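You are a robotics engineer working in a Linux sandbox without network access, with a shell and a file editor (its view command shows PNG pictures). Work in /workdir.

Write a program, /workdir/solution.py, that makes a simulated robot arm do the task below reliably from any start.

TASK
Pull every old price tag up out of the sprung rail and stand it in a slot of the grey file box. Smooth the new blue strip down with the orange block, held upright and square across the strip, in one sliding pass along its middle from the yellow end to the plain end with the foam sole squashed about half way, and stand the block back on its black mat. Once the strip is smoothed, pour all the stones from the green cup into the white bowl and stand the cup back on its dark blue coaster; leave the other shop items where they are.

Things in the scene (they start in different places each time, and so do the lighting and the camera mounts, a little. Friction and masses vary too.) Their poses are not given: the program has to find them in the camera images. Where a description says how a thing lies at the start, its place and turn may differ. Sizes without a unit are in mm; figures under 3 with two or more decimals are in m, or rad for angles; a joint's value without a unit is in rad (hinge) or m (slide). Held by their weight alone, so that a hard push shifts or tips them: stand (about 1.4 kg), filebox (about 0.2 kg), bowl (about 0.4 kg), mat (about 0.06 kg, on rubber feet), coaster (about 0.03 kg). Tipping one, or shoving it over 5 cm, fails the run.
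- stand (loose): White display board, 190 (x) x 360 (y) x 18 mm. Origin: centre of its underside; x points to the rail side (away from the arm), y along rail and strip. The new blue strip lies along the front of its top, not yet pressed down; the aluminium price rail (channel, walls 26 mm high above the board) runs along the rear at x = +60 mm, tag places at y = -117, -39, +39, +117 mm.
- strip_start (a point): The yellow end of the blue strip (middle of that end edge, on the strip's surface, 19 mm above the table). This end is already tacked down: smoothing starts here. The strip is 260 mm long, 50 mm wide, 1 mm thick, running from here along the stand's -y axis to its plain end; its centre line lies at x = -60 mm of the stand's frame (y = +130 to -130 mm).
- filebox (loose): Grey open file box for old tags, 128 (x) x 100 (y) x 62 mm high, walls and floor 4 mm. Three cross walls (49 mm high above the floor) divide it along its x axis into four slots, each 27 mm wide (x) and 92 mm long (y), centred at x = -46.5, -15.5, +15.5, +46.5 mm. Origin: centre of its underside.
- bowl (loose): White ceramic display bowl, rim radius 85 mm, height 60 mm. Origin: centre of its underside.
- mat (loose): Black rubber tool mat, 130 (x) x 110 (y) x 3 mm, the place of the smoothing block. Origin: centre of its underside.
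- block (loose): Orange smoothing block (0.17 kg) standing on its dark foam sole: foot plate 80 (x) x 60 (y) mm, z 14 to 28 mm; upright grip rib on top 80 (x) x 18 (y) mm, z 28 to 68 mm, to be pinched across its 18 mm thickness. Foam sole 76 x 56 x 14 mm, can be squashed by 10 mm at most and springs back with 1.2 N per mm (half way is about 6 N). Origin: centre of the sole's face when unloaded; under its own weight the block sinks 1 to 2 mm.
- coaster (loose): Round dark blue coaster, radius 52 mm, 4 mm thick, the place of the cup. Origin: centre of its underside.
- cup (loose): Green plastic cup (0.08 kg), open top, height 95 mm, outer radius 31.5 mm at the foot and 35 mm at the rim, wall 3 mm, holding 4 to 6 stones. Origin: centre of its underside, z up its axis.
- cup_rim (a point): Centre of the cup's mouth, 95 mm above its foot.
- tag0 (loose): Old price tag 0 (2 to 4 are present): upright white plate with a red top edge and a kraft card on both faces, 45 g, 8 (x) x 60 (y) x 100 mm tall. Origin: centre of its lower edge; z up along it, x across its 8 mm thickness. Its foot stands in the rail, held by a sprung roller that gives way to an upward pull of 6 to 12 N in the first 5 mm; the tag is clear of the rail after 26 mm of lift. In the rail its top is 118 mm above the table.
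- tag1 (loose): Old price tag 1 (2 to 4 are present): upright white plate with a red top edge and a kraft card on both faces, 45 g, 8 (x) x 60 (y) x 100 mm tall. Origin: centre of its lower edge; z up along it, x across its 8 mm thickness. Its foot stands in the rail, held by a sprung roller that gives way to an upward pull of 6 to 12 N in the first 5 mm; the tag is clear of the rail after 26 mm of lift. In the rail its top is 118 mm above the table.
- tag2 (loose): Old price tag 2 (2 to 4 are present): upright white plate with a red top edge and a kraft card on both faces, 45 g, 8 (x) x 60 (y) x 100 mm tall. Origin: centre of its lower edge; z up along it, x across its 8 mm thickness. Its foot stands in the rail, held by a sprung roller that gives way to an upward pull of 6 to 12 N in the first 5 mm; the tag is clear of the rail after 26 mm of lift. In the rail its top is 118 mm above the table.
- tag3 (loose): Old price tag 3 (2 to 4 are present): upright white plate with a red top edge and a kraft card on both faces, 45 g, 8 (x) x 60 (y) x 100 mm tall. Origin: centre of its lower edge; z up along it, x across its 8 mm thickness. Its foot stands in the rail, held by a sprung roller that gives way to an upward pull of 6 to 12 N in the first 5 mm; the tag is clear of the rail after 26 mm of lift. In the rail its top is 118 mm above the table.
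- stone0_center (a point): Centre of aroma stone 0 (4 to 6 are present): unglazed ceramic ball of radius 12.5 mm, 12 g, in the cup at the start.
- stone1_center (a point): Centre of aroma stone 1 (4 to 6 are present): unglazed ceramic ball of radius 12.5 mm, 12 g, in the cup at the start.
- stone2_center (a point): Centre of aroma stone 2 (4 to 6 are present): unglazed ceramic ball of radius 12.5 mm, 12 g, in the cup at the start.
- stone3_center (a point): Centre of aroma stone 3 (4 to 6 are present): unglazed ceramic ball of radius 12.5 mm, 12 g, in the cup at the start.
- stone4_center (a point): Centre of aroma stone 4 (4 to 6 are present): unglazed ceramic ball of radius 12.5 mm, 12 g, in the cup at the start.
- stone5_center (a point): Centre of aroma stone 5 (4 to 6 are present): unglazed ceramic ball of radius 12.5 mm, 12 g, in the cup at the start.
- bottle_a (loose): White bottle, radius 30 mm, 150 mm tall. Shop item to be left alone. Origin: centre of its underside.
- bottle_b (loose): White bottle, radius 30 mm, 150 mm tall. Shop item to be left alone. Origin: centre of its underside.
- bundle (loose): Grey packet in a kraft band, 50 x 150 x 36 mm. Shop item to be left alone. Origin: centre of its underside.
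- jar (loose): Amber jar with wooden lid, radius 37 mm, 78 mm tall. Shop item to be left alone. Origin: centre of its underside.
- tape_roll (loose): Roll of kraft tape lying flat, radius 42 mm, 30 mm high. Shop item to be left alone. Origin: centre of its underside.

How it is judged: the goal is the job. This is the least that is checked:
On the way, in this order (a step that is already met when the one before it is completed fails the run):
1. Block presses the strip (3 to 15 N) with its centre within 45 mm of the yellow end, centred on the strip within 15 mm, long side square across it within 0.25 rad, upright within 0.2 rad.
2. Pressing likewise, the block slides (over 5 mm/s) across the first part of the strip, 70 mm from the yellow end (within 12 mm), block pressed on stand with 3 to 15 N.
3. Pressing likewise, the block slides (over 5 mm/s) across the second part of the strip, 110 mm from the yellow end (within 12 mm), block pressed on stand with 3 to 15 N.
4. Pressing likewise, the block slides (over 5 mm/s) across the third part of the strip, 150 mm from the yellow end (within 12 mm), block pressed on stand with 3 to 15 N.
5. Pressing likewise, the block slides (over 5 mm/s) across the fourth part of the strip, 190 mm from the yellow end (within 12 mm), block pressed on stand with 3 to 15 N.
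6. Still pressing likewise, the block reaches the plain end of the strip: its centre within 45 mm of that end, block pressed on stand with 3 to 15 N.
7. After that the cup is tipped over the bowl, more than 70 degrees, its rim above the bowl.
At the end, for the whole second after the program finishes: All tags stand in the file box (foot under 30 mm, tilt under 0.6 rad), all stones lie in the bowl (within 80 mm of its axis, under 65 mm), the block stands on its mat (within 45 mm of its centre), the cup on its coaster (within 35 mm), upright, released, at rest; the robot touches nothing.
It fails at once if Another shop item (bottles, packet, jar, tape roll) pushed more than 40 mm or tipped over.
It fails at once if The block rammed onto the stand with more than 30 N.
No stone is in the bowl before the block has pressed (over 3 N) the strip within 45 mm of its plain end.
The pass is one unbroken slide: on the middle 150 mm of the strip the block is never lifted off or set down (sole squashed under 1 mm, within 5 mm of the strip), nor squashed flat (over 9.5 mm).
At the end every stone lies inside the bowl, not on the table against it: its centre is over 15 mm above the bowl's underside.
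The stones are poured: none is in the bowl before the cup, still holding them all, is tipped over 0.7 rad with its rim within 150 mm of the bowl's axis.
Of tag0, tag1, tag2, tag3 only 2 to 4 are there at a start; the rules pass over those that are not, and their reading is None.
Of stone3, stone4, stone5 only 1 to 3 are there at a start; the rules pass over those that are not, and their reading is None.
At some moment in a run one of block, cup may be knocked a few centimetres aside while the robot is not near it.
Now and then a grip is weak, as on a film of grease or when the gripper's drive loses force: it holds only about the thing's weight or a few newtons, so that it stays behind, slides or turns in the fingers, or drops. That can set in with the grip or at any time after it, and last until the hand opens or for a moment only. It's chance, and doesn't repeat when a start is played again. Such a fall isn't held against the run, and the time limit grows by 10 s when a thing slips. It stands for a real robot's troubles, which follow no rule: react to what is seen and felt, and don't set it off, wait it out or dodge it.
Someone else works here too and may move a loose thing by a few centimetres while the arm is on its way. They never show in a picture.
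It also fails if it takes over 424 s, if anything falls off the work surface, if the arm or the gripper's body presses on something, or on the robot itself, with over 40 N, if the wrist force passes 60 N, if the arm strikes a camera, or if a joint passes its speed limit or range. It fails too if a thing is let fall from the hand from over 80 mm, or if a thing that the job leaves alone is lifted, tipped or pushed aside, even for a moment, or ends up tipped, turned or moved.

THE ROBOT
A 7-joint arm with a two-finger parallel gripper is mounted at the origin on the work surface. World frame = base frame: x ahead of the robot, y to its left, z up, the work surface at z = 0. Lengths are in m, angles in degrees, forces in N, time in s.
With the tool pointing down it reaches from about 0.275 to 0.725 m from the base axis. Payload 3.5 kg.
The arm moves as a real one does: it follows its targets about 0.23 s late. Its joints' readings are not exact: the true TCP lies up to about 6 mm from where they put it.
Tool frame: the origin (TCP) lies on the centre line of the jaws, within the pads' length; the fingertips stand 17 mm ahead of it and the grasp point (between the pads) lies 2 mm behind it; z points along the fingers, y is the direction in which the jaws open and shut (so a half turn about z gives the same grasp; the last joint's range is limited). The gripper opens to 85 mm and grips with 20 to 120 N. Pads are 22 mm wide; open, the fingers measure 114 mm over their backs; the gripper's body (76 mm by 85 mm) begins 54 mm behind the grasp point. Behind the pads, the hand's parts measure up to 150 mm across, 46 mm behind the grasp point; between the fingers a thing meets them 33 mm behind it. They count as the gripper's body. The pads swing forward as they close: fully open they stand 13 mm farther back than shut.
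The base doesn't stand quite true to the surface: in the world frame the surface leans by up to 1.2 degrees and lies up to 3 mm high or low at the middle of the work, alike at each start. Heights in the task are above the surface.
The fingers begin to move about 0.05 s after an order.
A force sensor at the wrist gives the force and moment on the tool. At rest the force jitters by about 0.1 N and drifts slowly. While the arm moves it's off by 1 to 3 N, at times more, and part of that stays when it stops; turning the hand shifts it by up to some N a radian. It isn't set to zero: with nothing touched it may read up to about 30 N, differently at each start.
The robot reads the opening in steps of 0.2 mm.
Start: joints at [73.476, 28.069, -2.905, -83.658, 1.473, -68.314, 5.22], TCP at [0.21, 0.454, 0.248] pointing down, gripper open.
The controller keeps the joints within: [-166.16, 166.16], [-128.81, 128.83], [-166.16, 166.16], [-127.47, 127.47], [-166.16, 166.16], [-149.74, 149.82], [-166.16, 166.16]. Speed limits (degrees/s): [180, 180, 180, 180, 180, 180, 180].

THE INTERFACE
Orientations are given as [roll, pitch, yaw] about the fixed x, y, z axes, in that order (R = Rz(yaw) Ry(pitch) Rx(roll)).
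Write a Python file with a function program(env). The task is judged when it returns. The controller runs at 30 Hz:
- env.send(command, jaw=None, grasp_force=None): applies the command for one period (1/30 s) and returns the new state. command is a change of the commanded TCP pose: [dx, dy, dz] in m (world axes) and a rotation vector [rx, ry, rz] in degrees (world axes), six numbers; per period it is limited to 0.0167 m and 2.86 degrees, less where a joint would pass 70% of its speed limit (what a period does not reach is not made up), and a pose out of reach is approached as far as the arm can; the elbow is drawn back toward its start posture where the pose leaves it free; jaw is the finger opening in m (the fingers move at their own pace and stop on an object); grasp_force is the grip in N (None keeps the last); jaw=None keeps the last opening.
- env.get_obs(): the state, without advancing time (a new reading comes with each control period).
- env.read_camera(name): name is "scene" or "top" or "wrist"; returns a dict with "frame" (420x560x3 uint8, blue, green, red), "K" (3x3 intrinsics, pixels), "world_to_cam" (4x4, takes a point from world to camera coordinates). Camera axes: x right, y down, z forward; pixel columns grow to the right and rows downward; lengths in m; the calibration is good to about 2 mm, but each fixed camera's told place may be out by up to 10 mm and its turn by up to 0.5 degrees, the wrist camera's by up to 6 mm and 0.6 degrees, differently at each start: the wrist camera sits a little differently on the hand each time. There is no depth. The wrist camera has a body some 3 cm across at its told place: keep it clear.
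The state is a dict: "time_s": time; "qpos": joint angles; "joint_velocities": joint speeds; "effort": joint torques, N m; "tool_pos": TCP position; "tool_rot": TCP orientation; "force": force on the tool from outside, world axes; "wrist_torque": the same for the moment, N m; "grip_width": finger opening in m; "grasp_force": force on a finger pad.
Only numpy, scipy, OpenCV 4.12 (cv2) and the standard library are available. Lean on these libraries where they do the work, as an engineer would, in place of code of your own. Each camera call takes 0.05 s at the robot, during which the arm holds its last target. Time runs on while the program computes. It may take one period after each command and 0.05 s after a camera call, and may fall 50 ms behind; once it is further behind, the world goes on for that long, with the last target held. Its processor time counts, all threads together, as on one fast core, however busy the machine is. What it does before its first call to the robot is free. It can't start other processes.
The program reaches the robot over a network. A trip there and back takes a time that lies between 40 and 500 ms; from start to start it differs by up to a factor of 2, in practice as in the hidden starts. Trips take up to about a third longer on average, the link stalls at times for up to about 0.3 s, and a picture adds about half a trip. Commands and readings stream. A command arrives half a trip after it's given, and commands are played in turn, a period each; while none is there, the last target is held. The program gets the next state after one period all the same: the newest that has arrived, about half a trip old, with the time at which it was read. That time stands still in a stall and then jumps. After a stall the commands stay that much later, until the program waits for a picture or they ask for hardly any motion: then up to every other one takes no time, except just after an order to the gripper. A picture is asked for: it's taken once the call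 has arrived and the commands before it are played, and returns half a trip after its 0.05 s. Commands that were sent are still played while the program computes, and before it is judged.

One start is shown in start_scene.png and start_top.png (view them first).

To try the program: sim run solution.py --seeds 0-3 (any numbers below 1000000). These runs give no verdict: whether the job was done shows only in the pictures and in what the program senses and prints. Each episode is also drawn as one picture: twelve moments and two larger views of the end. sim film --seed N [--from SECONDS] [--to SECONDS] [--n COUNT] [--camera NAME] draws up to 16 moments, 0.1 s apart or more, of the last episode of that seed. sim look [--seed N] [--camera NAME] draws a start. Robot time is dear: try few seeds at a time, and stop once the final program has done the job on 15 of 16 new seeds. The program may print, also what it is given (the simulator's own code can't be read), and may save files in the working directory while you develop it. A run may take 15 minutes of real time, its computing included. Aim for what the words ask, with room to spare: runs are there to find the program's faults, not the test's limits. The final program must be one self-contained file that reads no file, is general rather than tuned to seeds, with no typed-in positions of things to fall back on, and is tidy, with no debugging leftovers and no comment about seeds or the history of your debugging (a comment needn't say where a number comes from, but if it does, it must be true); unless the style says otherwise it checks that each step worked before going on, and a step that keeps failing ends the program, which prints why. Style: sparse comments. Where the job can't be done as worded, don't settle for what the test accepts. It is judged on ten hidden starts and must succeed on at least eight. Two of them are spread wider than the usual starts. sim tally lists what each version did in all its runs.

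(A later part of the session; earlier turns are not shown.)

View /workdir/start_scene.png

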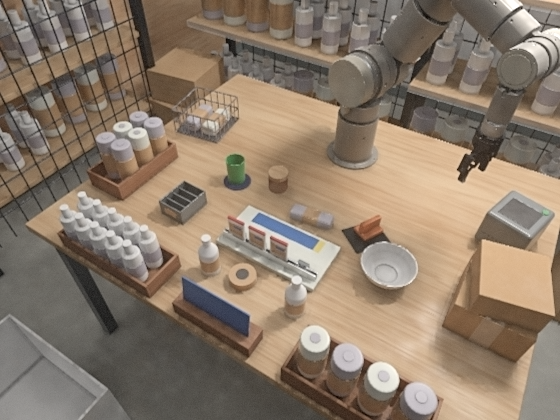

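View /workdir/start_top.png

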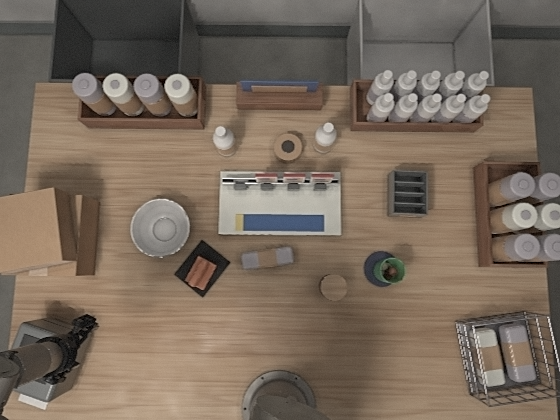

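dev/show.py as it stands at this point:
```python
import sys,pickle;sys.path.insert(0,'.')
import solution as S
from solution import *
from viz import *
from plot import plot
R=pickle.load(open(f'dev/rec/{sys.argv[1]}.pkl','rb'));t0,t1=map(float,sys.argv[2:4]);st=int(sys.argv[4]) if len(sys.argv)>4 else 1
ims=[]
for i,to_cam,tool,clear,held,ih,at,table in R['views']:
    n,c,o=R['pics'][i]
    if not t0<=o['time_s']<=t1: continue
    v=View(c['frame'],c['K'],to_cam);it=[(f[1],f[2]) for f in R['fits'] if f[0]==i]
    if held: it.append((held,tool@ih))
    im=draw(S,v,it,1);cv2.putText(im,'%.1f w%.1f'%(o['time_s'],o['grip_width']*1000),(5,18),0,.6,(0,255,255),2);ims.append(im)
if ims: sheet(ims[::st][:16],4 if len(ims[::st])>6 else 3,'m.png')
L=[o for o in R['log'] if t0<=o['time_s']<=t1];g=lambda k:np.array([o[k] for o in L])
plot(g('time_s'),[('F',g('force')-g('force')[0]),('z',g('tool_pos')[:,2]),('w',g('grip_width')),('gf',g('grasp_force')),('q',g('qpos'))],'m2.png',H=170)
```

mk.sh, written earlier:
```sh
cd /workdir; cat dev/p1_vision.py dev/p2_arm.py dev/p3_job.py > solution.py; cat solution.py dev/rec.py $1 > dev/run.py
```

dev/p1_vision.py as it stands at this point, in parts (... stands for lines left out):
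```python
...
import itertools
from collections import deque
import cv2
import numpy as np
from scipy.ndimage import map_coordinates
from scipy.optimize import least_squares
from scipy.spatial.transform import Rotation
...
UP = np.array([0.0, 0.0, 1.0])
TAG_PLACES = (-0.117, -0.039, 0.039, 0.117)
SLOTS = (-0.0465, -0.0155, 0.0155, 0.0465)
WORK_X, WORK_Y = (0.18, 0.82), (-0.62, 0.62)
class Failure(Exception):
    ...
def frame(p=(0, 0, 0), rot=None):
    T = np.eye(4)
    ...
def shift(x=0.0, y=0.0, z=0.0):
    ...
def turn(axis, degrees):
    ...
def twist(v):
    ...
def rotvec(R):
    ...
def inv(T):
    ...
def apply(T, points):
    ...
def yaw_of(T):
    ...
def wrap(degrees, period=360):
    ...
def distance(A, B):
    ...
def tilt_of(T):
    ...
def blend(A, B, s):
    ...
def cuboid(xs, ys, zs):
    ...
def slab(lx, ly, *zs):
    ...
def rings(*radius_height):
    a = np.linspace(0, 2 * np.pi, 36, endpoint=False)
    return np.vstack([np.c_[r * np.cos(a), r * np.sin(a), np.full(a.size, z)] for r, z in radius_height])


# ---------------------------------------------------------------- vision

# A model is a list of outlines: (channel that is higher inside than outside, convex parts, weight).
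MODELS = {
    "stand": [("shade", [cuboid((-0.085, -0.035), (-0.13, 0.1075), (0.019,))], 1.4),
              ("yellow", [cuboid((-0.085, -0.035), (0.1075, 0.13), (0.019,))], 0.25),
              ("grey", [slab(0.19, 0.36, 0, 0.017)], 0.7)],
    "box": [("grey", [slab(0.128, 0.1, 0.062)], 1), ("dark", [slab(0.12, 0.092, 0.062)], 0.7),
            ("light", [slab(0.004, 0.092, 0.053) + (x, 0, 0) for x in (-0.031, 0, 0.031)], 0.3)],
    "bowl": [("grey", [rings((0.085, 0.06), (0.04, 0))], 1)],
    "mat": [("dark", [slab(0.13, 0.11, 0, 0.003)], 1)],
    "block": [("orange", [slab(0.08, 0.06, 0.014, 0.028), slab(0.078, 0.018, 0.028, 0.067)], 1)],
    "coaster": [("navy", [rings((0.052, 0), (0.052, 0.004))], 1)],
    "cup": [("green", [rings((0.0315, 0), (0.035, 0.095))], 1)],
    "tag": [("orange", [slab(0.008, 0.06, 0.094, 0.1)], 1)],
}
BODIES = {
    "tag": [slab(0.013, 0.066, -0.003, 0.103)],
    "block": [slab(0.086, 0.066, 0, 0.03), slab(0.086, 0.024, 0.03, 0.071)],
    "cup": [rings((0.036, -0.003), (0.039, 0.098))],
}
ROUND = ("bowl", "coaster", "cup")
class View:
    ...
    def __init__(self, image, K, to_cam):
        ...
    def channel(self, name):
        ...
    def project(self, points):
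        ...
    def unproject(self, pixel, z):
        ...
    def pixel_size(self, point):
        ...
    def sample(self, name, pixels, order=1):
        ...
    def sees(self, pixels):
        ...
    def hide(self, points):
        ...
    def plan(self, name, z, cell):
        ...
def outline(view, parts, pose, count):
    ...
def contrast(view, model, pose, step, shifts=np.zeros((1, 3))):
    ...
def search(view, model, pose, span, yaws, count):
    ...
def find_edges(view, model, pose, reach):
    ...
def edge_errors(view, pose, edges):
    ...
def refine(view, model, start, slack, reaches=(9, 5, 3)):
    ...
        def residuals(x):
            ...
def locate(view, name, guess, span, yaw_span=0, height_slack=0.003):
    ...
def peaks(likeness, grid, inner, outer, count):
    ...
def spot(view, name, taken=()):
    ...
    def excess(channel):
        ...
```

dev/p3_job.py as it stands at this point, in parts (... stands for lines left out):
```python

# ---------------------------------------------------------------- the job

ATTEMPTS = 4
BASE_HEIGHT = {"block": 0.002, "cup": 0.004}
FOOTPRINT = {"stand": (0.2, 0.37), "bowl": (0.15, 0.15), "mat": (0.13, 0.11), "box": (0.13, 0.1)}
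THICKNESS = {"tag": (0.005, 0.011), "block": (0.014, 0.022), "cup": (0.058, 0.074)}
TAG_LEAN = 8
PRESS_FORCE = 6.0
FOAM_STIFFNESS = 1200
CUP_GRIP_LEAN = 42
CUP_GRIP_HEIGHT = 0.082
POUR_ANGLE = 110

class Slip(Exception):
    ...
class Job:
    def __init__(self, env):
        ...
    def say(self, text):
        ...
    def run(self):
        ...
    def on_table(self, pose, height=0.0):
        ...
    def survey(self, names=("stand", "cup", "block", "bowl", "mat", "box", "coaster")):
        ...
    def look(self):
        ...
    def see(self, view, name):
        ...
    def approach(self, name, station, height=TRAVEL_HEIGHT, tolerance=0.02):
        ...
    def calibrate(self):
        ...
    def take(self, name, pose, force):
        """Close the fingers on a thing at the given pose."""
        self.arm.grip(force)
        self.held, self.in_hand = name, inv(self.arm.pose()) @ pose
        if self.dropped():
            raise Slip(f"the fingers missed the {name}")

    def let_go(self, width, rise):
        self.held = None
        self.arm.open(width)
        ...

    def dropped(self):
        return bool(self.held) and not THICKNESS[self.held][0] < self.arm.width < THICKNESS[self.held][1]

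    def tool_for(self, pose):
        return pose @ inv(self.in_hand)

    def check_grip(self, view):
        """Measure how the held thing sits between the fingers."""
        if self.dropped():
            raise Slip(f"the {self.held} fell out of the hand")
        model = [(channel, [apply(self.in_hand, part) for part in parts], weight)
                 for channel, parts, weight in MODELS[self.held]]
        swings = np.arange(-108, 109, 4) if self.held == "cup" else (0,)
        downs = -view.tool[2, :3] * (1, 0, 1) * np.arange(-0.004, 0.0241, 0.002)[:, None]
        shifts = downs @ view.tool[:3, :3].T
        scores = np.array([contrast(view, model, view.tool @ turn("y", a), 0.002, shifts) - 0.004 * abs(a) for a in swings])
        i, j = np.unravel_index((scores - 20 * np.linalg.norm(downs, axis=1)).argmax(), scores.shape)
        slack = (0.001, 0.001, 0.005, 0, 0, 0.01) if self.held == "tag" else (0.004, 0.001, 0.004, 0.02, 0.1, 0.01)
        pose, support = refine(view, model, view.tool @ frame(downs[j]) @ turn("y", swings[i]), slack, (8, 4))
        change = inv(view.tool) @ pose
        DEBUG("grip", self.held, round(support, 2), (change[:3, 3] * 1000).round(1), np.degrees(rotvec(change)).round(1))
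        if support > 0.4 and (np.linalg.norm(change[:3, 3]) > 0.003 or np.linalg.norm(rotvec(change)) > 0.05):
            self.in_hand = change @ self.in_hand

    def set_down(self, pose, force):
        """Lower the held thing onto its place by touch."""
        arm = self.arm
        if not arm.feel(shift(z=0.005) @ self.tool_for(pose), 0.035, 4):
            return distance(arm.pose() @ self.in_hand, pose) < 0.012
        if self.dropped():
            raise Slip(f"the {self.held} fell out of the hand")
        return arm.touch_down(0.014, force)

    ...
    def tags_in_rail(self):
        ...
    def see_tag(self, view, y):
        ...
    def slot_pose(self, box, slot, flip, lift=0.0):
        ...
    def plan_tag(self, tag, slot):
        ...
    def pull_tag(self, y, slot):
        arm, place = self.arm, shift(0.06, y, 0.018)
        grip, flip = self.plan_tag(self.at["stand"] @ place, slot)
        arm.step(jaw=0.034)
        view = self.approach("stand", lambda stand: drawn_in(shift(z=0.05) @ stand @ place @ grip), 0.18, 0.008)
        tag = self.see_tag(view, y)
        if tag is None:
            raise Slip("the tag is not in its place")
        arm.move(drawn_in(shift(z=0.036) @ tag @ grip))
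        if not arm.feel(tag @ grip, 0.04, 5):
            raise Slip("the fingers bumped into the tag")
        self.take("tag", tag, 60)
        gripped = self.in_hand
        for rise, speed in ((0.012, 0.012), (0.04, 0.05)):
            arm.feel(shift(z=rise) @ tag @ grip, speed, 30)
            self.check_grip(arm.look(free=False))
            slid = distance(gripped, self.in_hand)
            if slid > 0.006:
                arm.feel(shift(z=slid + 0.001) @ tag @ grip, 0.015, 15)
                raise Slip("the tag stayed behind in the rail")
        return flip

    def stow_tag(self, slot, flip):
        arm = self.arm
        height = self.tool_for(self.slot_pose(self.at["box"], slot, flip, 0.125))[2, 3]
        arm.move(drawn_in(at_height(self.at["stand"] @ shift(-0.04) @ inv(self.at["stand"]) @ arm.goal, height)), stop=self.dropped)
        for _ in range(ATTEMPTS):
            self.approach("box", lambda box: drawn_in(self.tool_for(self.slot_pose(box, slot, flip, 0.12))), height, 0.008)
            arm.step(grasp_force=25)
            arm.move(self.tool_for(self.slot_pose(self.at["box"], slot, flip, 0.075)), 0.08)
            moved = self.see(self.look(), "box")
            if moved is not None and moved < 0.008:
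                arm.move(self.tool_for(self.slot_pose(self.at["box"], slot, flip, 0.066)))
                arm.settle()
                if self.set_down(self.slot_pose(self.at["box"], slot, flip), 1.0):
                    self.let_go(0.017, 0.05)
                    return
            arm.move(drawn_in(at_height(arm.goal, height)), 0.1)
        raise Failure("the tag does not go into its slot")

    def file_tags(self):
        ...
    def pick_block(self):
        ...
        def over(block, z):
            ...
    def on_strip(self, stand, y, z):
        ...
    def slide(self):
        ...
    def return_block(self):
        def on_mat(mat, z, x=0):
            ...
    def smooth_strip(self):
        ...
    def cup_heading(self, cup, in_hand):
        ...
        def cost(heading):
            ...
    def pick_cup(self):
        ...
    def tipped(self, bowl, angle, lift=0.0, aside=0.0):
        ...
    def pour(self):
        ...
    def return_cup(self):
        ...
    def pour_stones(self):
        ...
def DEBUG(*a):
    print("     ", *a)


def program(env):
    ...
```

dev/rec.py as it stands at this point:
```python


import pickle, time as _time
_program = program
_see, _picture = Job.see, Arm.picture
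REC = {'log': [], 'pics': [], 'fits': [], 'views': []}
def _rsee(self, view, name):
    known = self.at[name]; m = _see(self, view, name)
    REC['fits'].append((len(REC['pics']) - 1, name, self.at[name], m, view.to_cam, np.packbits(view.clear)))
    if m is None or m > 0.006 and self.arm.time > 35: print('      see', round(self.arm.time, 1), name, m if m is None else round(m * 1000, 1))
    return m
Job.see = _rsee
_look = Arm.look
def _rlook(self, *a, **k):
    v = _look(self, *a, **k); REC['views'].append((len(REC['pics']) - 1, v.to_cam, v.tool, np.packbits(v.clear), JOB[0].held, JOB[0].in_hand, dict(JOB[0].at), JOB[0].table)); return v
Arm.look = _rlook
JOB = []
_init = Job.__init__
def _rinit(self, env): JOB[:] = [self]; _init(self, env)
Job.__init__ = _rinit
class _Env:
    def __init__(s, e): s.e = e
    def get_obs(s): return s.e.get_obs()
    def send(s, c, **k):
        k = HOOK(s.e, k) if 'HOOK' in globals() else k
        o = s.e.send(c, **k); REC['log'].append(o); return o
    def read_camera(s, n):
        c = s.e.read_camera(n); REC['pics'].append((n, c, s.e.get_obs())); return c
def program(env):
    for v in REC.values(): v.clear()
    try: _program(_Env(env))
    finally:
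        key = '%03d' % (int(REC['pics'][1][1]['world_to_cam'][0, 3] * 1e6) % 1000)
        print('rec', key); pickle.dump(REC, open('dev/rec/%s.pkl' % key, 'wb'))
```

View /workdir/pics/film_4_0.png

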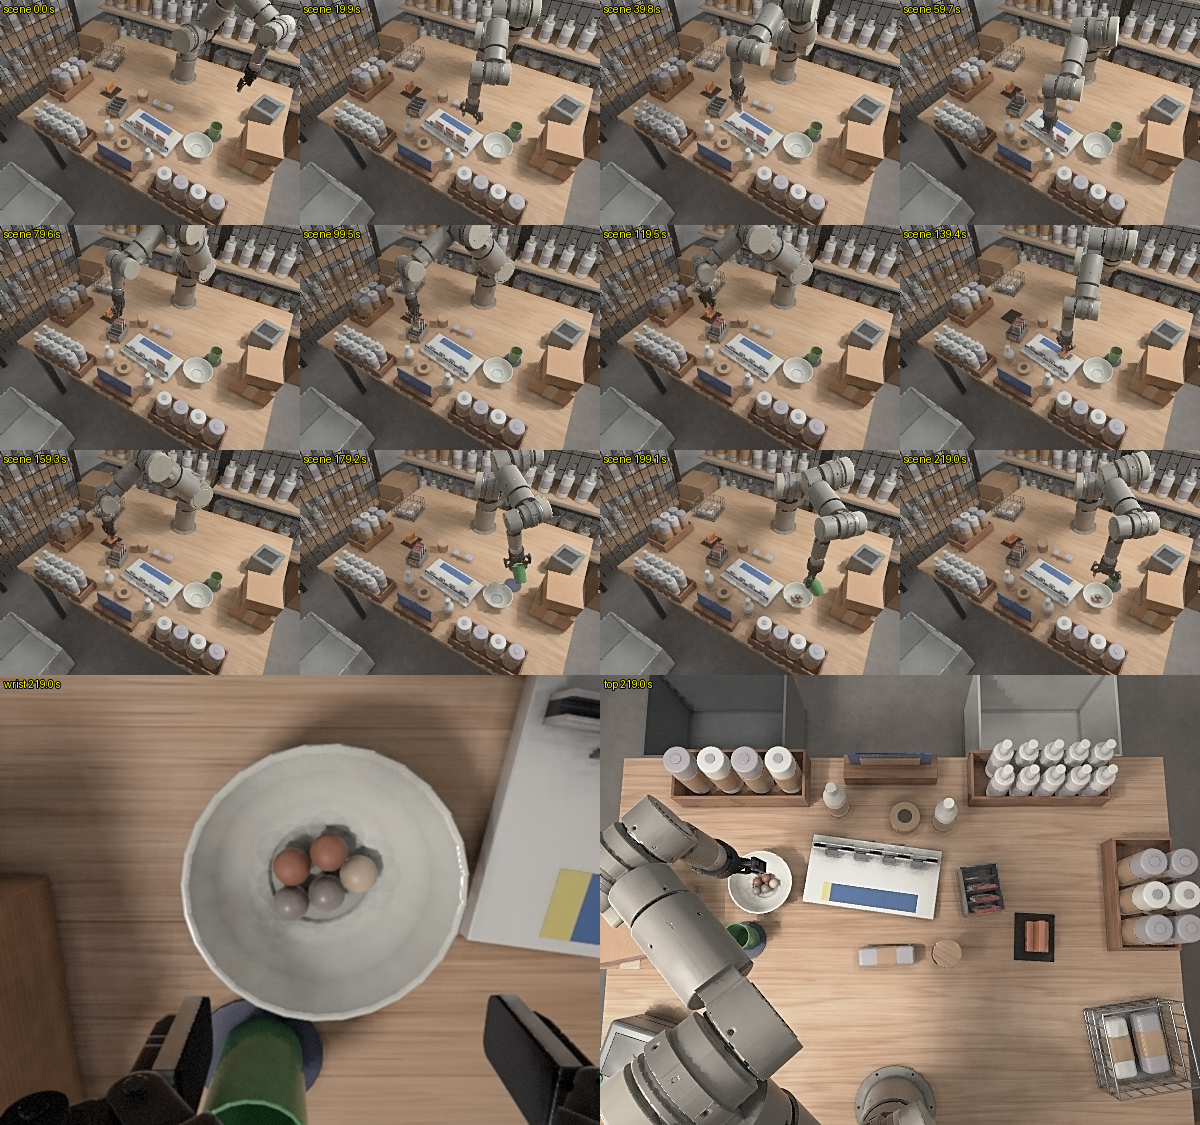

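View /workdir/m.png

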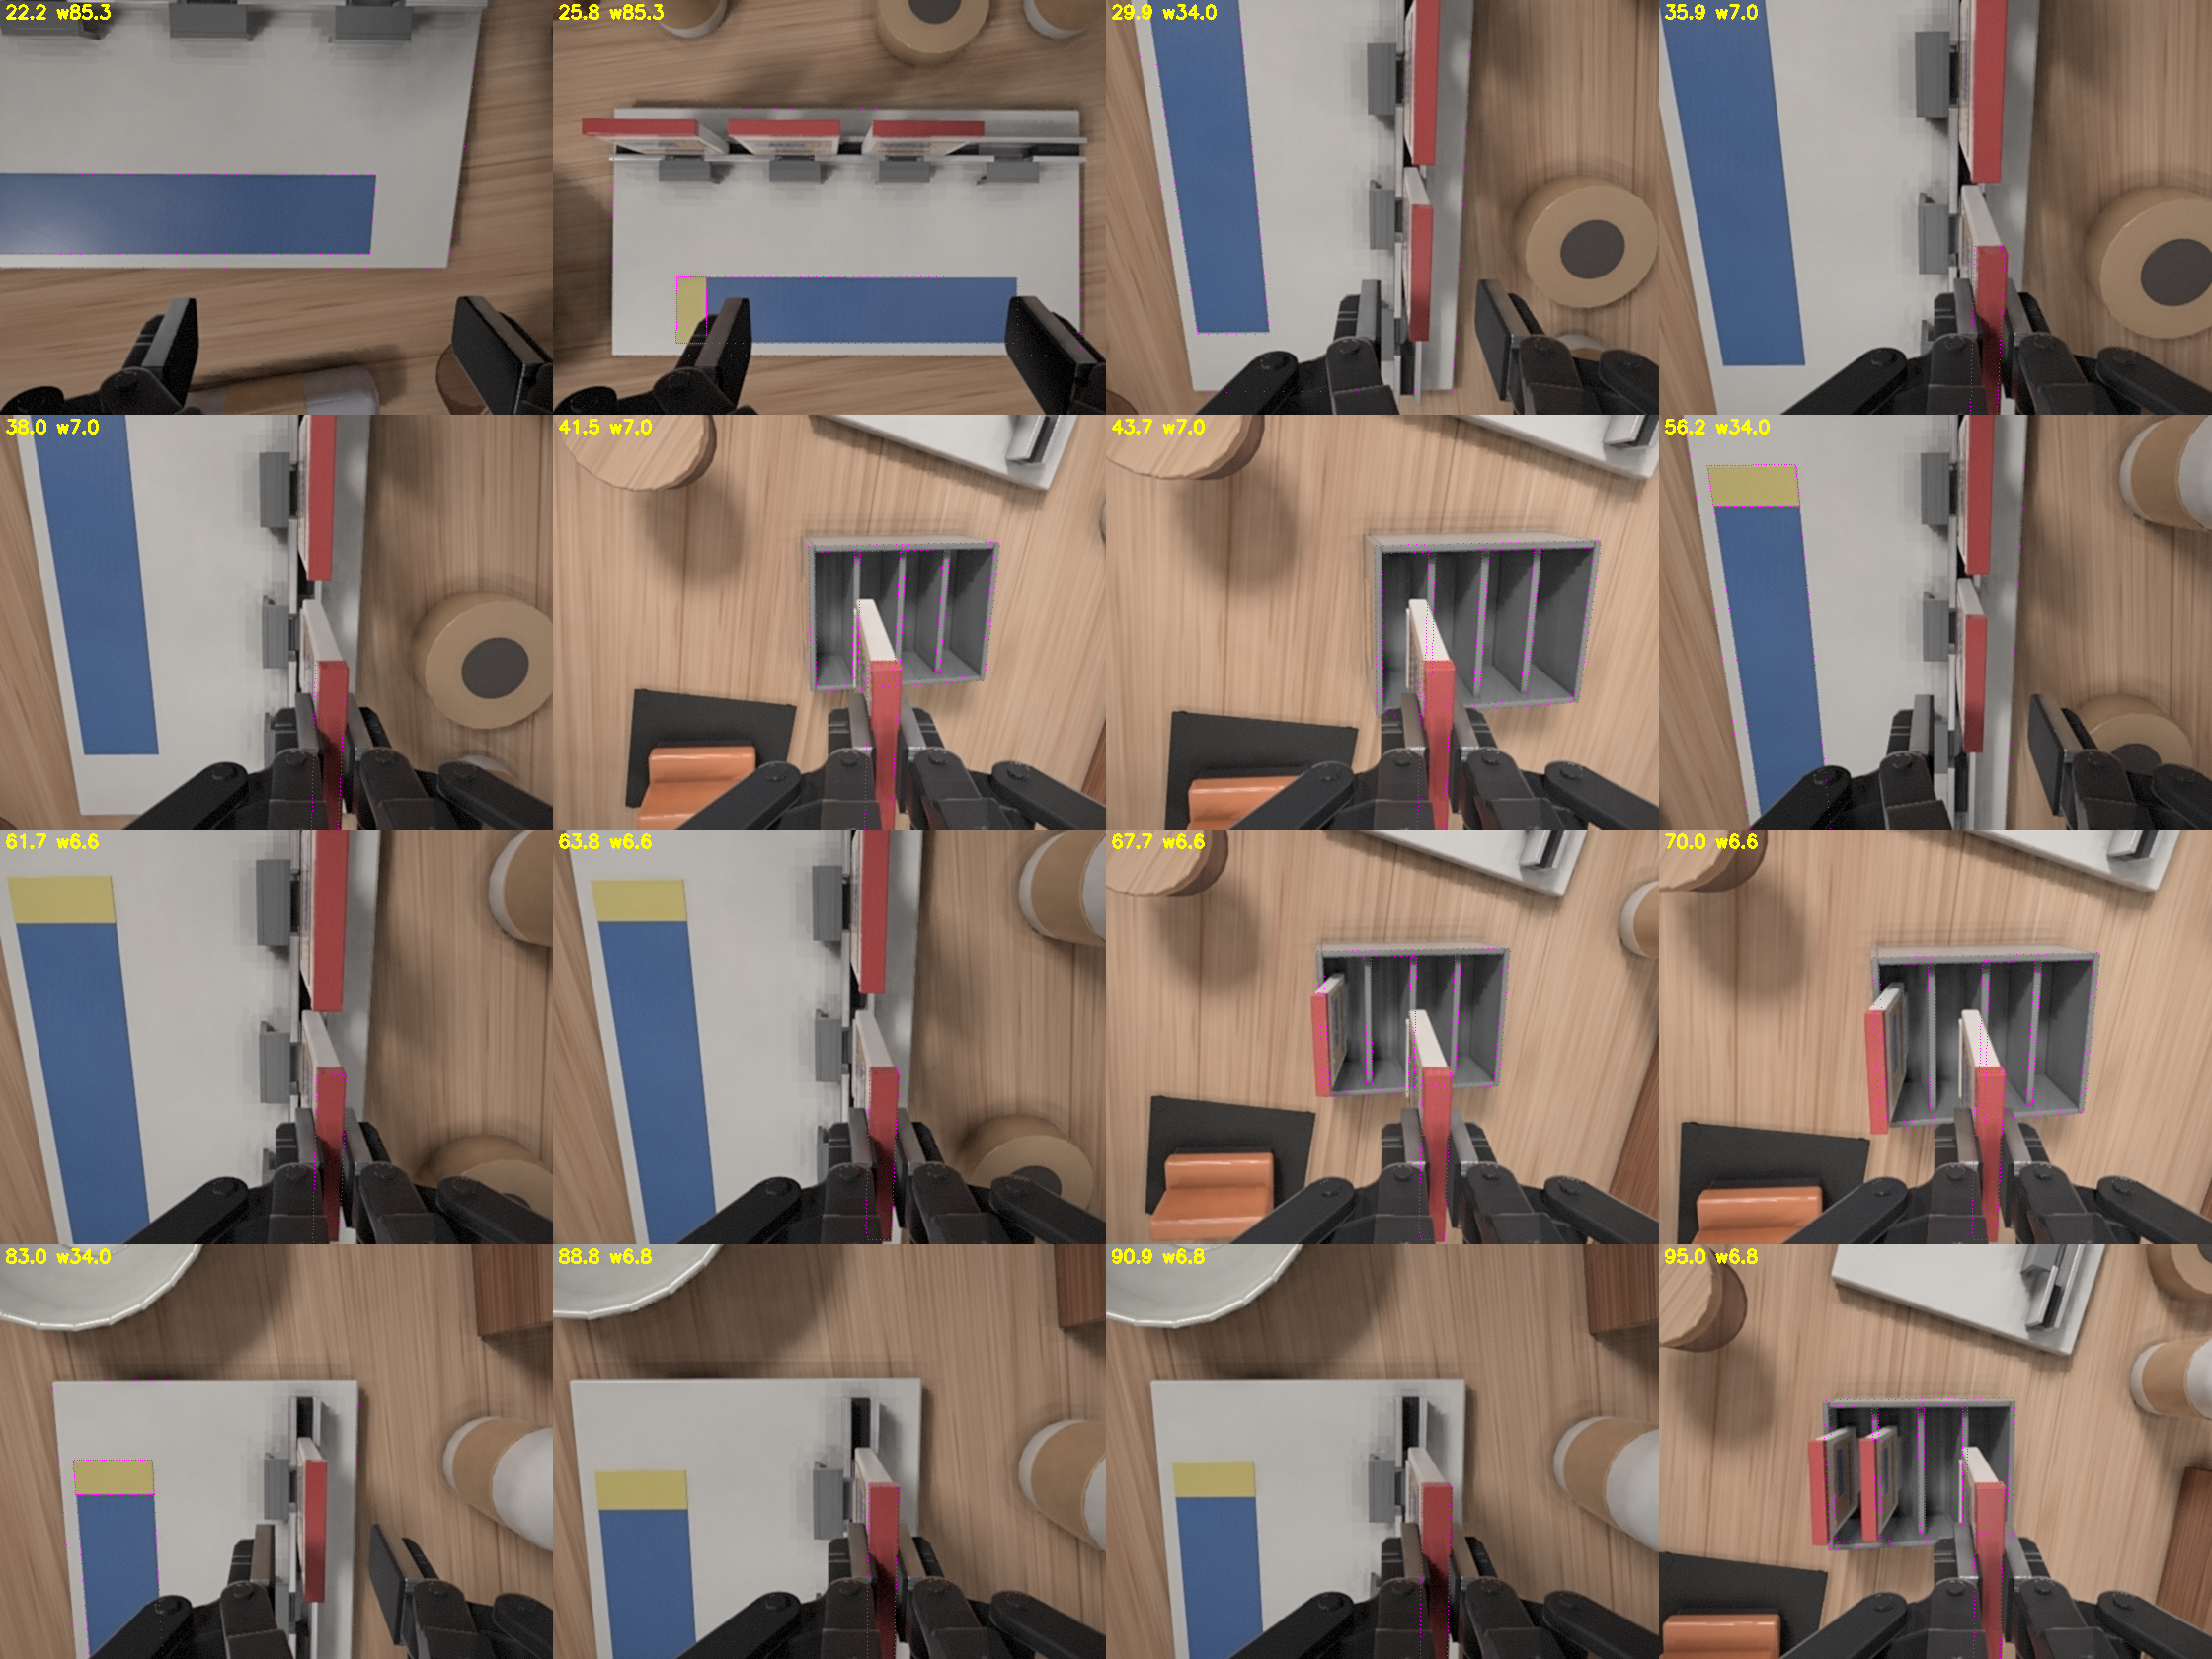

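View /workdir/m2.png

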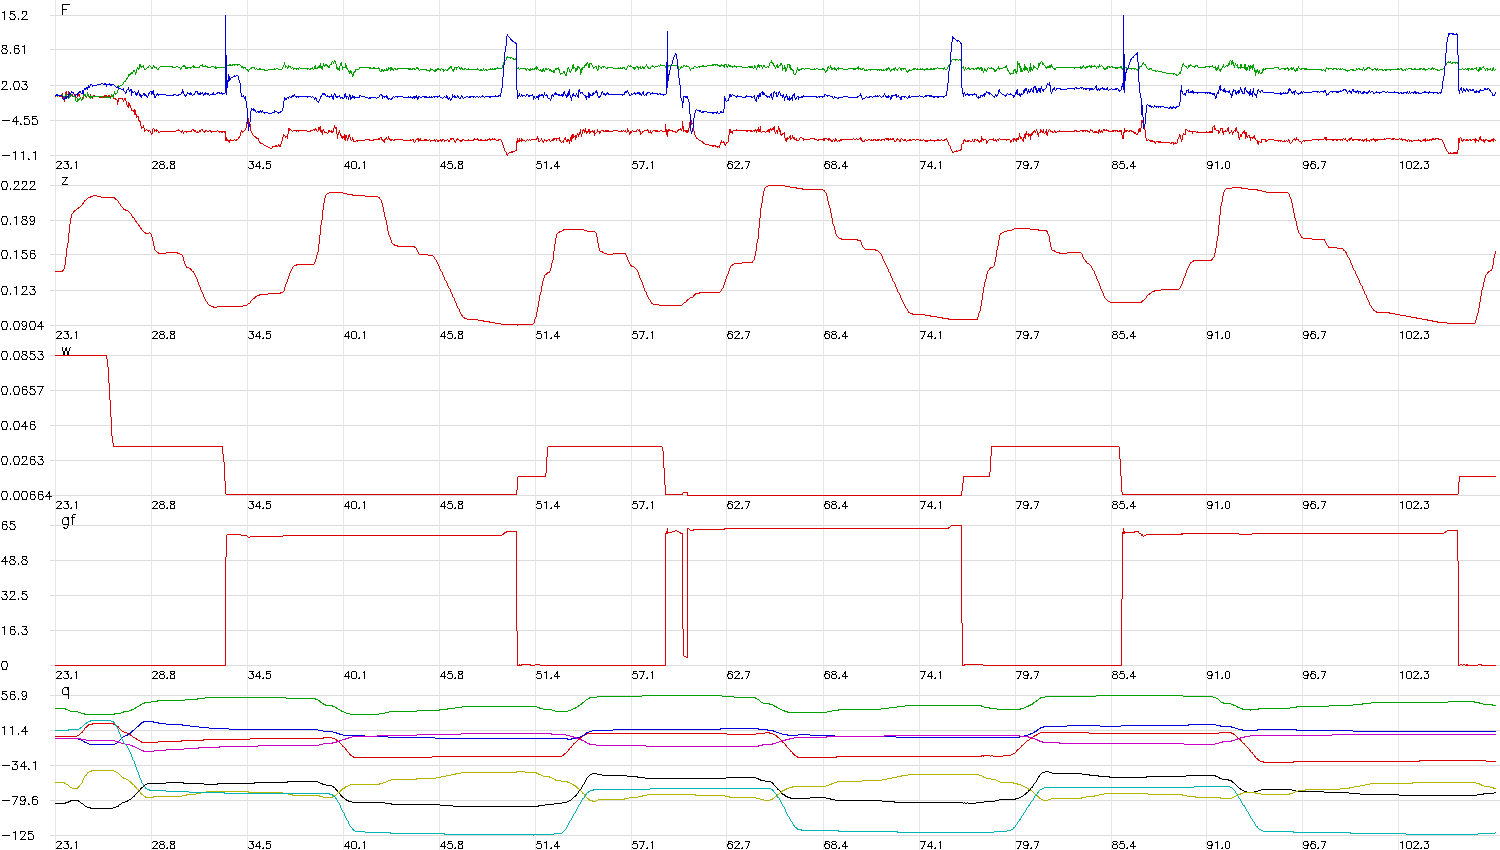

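```bash
cd /workdir; python3 dev/show.py 148 116 220
```

View /workdir/m.png

View /workdir/m2.png

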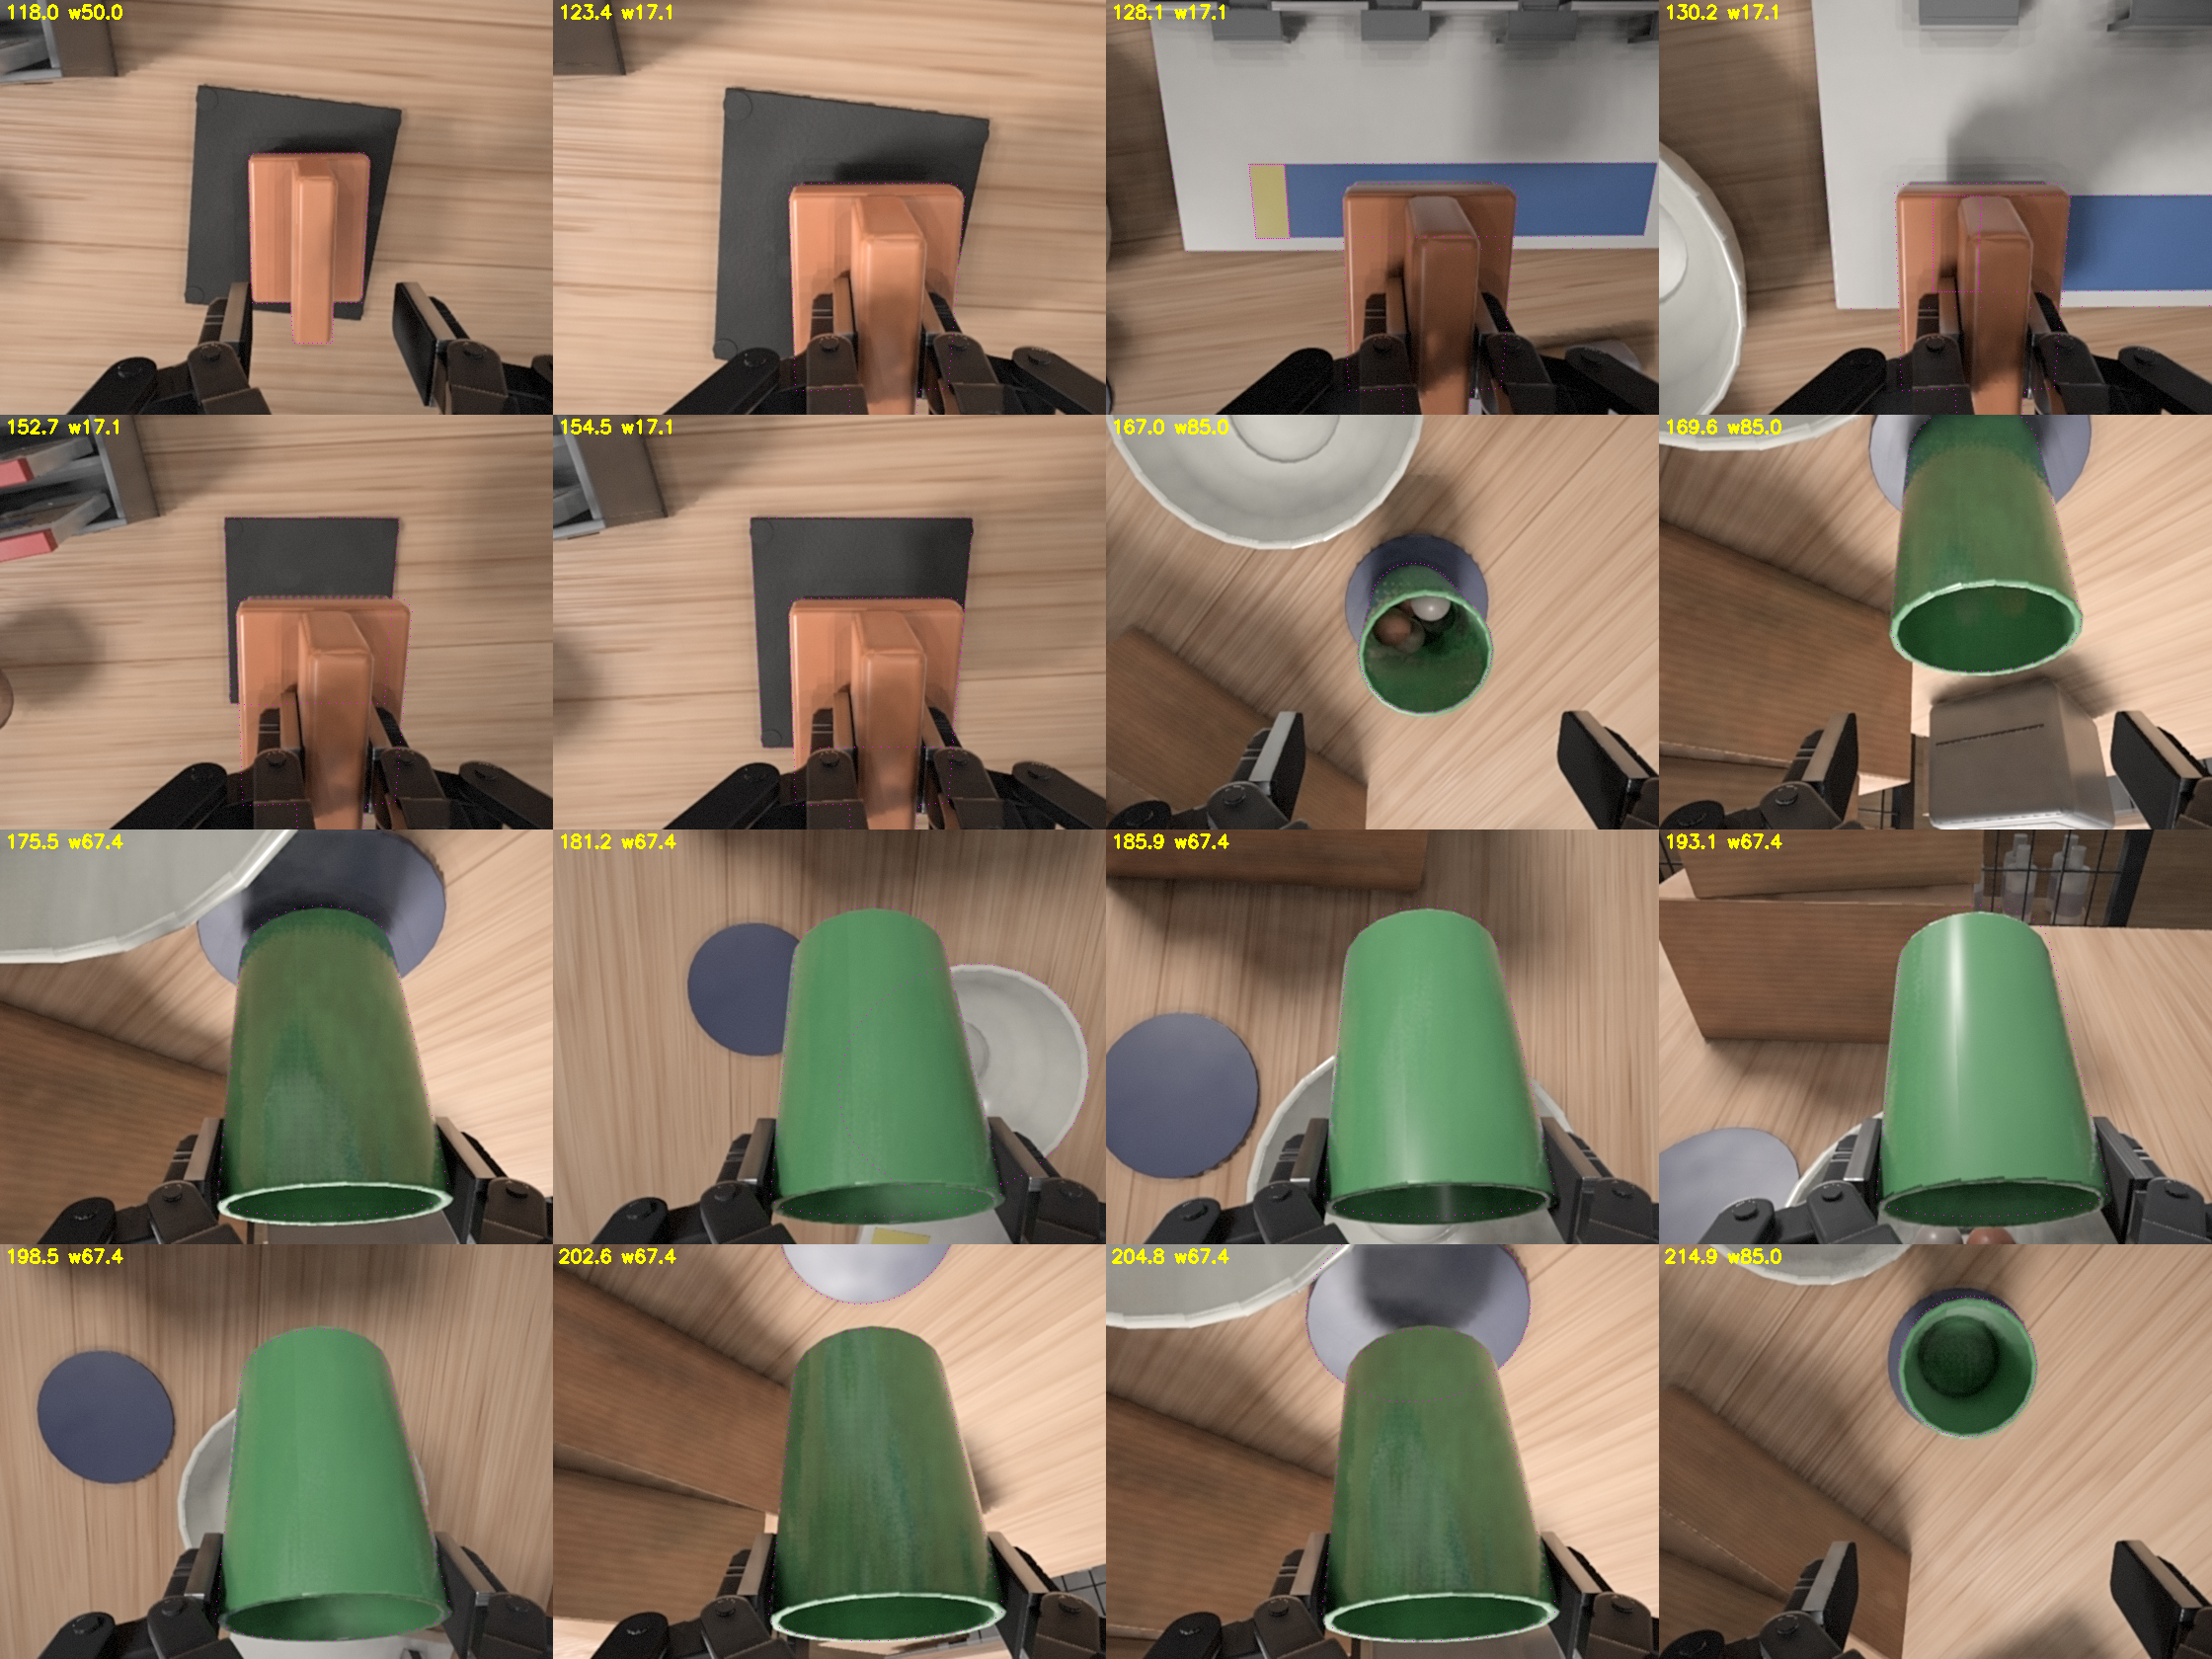

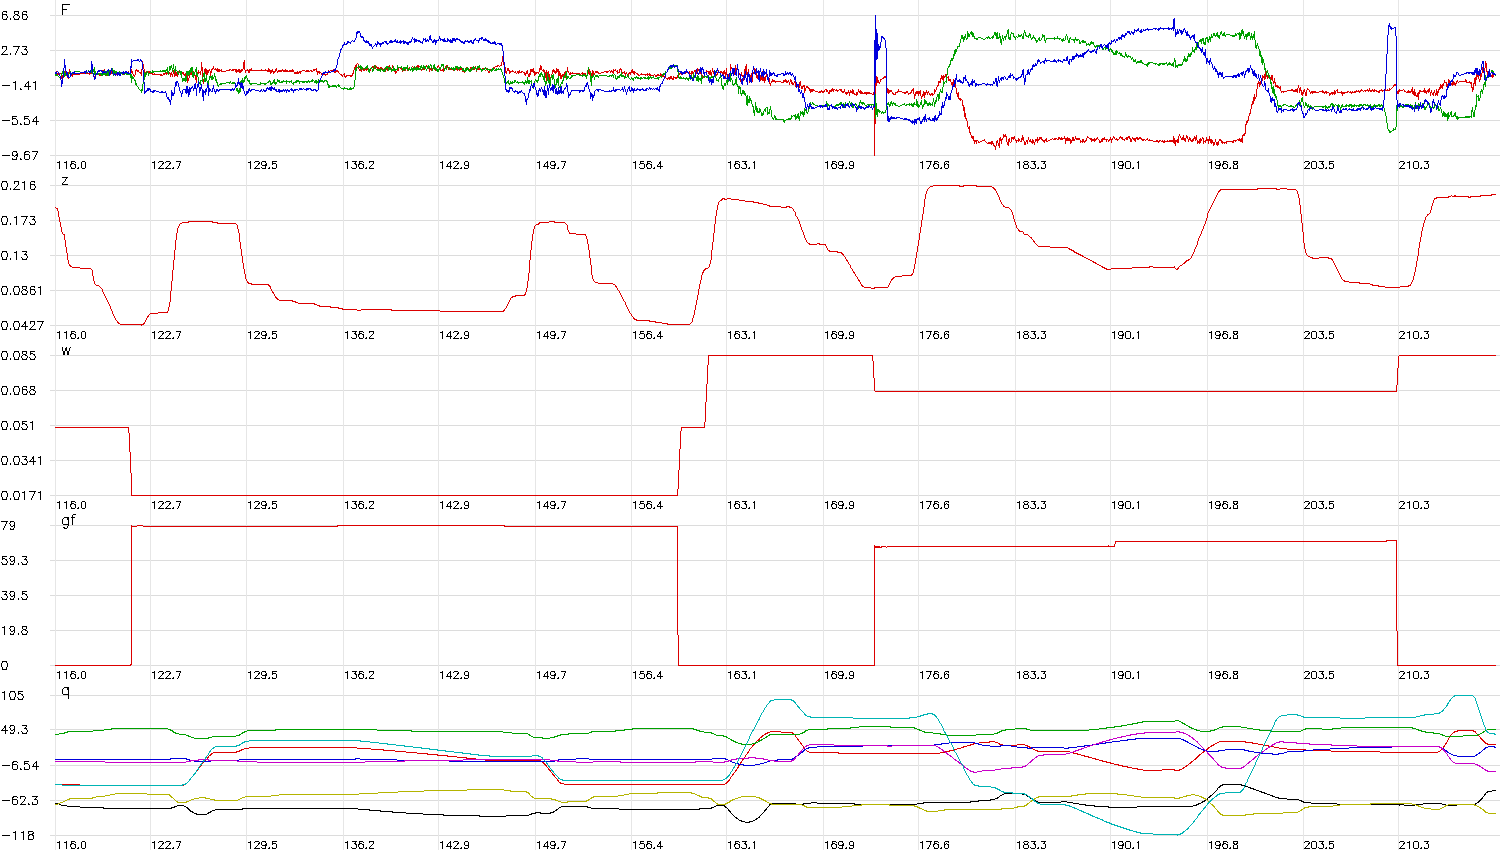

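```bash
cd /workdir; python3 - <<'E'
s=open('dev/p1_vision.py').read()
s=s.replace('"coaster": [("navy"','"coaster": [("blue"')
open('dev/p1_vision.py','w').write(s)
s=open('dev/p3_job.py').read()
a=s.index('    def check_grip');b=s.index('    def set_down')
s=s[:a]+'''    def check_grip(self, view):
        """Follow the held thing as it slides or turns between the pads."""
        if self.dropped():
            raise Slip(f"the {self.held} fell out of the hand")
        model = [(channel, [apply(self.in_picture, part) for part in parts], weight)
                 for channel, parts, weight in MODELS[self.held]]
        swings, slack = GRIP_PLAY[self.held]
        shifts = -UP * np.arange(-0.004, 0.0301, 0.002)[:, None]
        scores = np.array([contrast(view, model, view.tool @ turn("y", a), 0.002, shifts) - 0.01 * abs(a) for a in swings])
        i, j = np.unravel_index((scores - 20 * np.abs(shifts[:, 2])).argmax(), scores.shape)
        pose, support = refine(view, model, frame(shifts[j]) @ view.tool @ turn("y", swings[i]), slack, (8, 4))
        change = inv(view.tool) @ pose
        DEBUG("grip", round(self.arm.time), self.held, round(support, 2), (change[:3, 3] * 1000).round(1), np.degrees(rotvec(change)).round(1))
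        if support > 0.25 and (np.linalg.norm(change[:3, 3]) > 0.003 or np.linalg.norm(rotvec(change)) > 0.08):
            self.in_hand, self.in_picture = change @ self.in_hand, change @ self.in_picture

'''+s[b:]
s=s.replace('''            raise Slip(f"the fingers missed the {name}")
''','''            raise Slip(f"the fingers missed the {name}")
        view = self.arm.look(free=False)
        parts = [(channel, [apply(self.in_hand, part) for part in parts], weight) for channel, parts, weight in MODELS[name]]
        self.in_picture = inv(view.tool) @ refine(view, parts, view.tool, (0.004, 0.002, 0, 0, 0, 0.01))[0] @ self.in_hand
''')
s=s.replace('TAG_LEAN = 8','''GRIP_PLAY = {
    "tag": ((0,), (0, 0.001, 0.01, 0, 0, 0)),
    "block": (range(-24, 25, 6), (0.001, 0.001, 0.005, 0, 0.05, 0)),
    "cup": (range(-108, 109, 4), (0.004, 0.001, 0.004, 0.02, 0.1, 0)),
}
TAG_LEAN = 8''')
s=s.replace('            arm.step(grasp_force=25)\n','').replace('self.take("tag", tag, 60)','self.take("tag", tag, 45)')
s=s.replace('''    print("     ", *a)''','''    if a[0] != "grip" or a[3] < 0.3 or np.abs(a[4]).max() > 2.5 or np.abs(a[5]).max() > 3: print("     ", *a)''')
open('dev/p3_job.py','w').write(s)
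s=open('dev/rec.py').read()
s=s.replace("        print('rec', key)","""        L = REC['log']; weak = [(round(o['time_s'], 1), round(o['grasp_force'], 1)) for i, o in enumerate(L[8:-8], 8) if 0 < o['grasp_force'] < 15 and L[i-1]['grasp_force'] >= 15 and abs(L[i+2]['grip_width'] - L[i-2]['grip_width']) < .003]
        print('weak', weak, 'lag', round(JOB[0].arm.lag, 2), 'qmax', np.abs([o['qpos'] for o in L]).max(0).round(), 'qmin4', np.abs([o['qpos'][3] for o in L]).min().round())
        print('rec', key)""").replace("m > 0.006","m > 0.012")
open('dev/rec.py','w').write(s)
E
sh dev/mk.sh; sim run dev/run.py --seeds 1-4
```

```text
seed 1: ran (109.19 s, 3.82 s of it while the program computed)
  peaks (forces smoothed over 0.04 s; joint_speed as a share of its limit): {'wrist_N': 11.48, 'joint_speed': 0.36}; upsets: ['cup knocked at 41.4 s']
  printed:
      24.9 s  camera calibrated to 0.21 px
          see 47.0 box 27.0
      60.0 s  tag 1 filed
      90.3 s  tag 2 filed
          see 95.7 stand 50.4
          see 98.7 stand 49.1
          see 101.5 stand 55.2
          see 104.5 stand 55.2
          see 107.5 stand 55.2
     107.5 s  stopped: cannot get a steady view of the stand
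    weak [] lag 0.71 qmax [ 73.  56.  20. 103.  20.  80. 110.] qmin4 44.0
    rec 175
seed 2: ran (226.11 s, 4.77 s of it while the program computed)
  peaks (forces smoothed over 0.04 s; joint_speed as a share of its limit): {'wrist_N': 10.42, 'joint_speed': 0.44}; upsets: ['cup knocked at 55.0 s', 'bowl was moved 19 mm at 131.7 s']
  printed:
      22.2 s  camera calibrated to 0.23 px
      52.4 s  tag 1 filed
      78.5 s  tag 2 filed
     104.5 s  tag 3 filed
          grip 122 block 0.96 [0.2 0.  3.4] [-0.   0.9  0. ]
          grip 124 block 0.81 [ 0.1  0.1 -3.1] [-0.  -6.2  0. ]
          see 124.2 stand None
          see 124.8 stand None
     124.8 s  lost sight of the stand
          levels [-0.0037 -0.0032 -0.0025 -0.0034 -0.0037 -0.0038 -0.0038 -0.0039] rest drift -0.3951582707171042
     152.4 s  strip smoothed with 4.6 to 7.5 N
          grip 156 block 0.86 [-0.4 -0.2  2.5] [ 0.   4.9 -0. ]
          see 170.6 cup 16.3
          see 186.0 bowl 16.5
     224.5 s  done
    weak [] lag 0.51 qmax [ 73.  61.  35. 109.  48.  86. 120.] qmin4 42.0
    rec 746
seed 3: ran (271.71 s, 4.55 s of it while the program computed)
  peaks (forces smoothed over 0.04 s; joint_speed as a share of its limit): {'wrist_N': 12.41, 'joint_speed': 0.35}; upsets: ['cup knocked at 34.5 s', 'bowl was moved 25 mm at 150.8 s']
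  printed:
      24.6 s  camera calibrated to 0.27 px
      56.1 s  tag 1 filed
      84.4 s  tag 2 filed
     114.5 s  tag 3 filed
     144.7 s  tag 4 filed
          levels [-0.0052 -0.0054 -0.0056 -0.0058 -0.0059 -0.0062 -0.0063 -0.0063] rest drift -0.045879108542011826
     186.9 s  strip smoothed with 5.3 to 6.4 N
          see 207.1 cup 38.8
          see 226.7 bowl 26.2
     270.0 s  done
    weak [] lag 0.69 qmax [ 73.  85.  34. 115.  49.  95. 137.] qmin4 30.0
    rec 288
seed 4: ran (296.11 s, 5.14 s of it while the program computed)
  peaks (forces smoothed over 0.04 s; joint_speed as a share of its limit): {'wrist_N': 11.38, 'joint_speed': 0.37}
  printed:
      25.4 s  camera calibrated to 0.22 px
          grip 40 tag 0.0 [0. 0. 0.] [0. 0. 0.]
          grip 43 tag 0.0 [-0. -0.  2.] [0. 0. 0.]
      59.9 s  tag 1 filed
          grip 78 tag 0.42 [-0.   0.2  6.4] [ 0. -0.  0.]
      91.5 s  tag 2 filed
          grip 103 tag 0.4 [-0.1  0.5  5.5] [ 0. -0.  0.]
          grip 106 tag 0.35 [-0.  -0.4 -5.5] [-0.  0. -0.]
          grip 110 tag 0.4 [-0.1  0.1  6.3] [ 0. -0.  0.]
     124.3 s  tag 3 filed
          see 146.4 box None
     160.6 s  tag 4 filed
          see 168.7 block 15.2
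          levels [-0.0067 -0.0064 -0.0058 -0.0067 -0.0071 -0.0073 -0.0073 -0.0073] rest drift -0.3617682905111863
     205.1 s  strip smoothed with 4.6 to 7.3 N
          see 209.1 mat 15.8
          see 242.7 bowl 15.6
          grip 255 cup 1.0 [ 0.8  0.2 -1. ] [-0.2 -3.1 -0. ]
          see 266.5 coaster None
          see 267.2 coaster None
     267.2 s  lost sight of the coaster
     294.4 s  done
    weak [(37.5, 5.7), (133.7, 4.8)] lag 0.7 qmax [ 73.  85.  50. 118.  50. 102. 135.] qmin4 21.0
    rec 396
seed 1 drawn, picture: /workdir/pics/film_8_1.png
seed 2 drawn, picture: /workdir/pics/film_8_2.png
seed 3 drawn, picture: /workdir/pics/film_8_3.png
seed 4 drawn, picture: /workdir/pics/film_8_4.png
4 run
```

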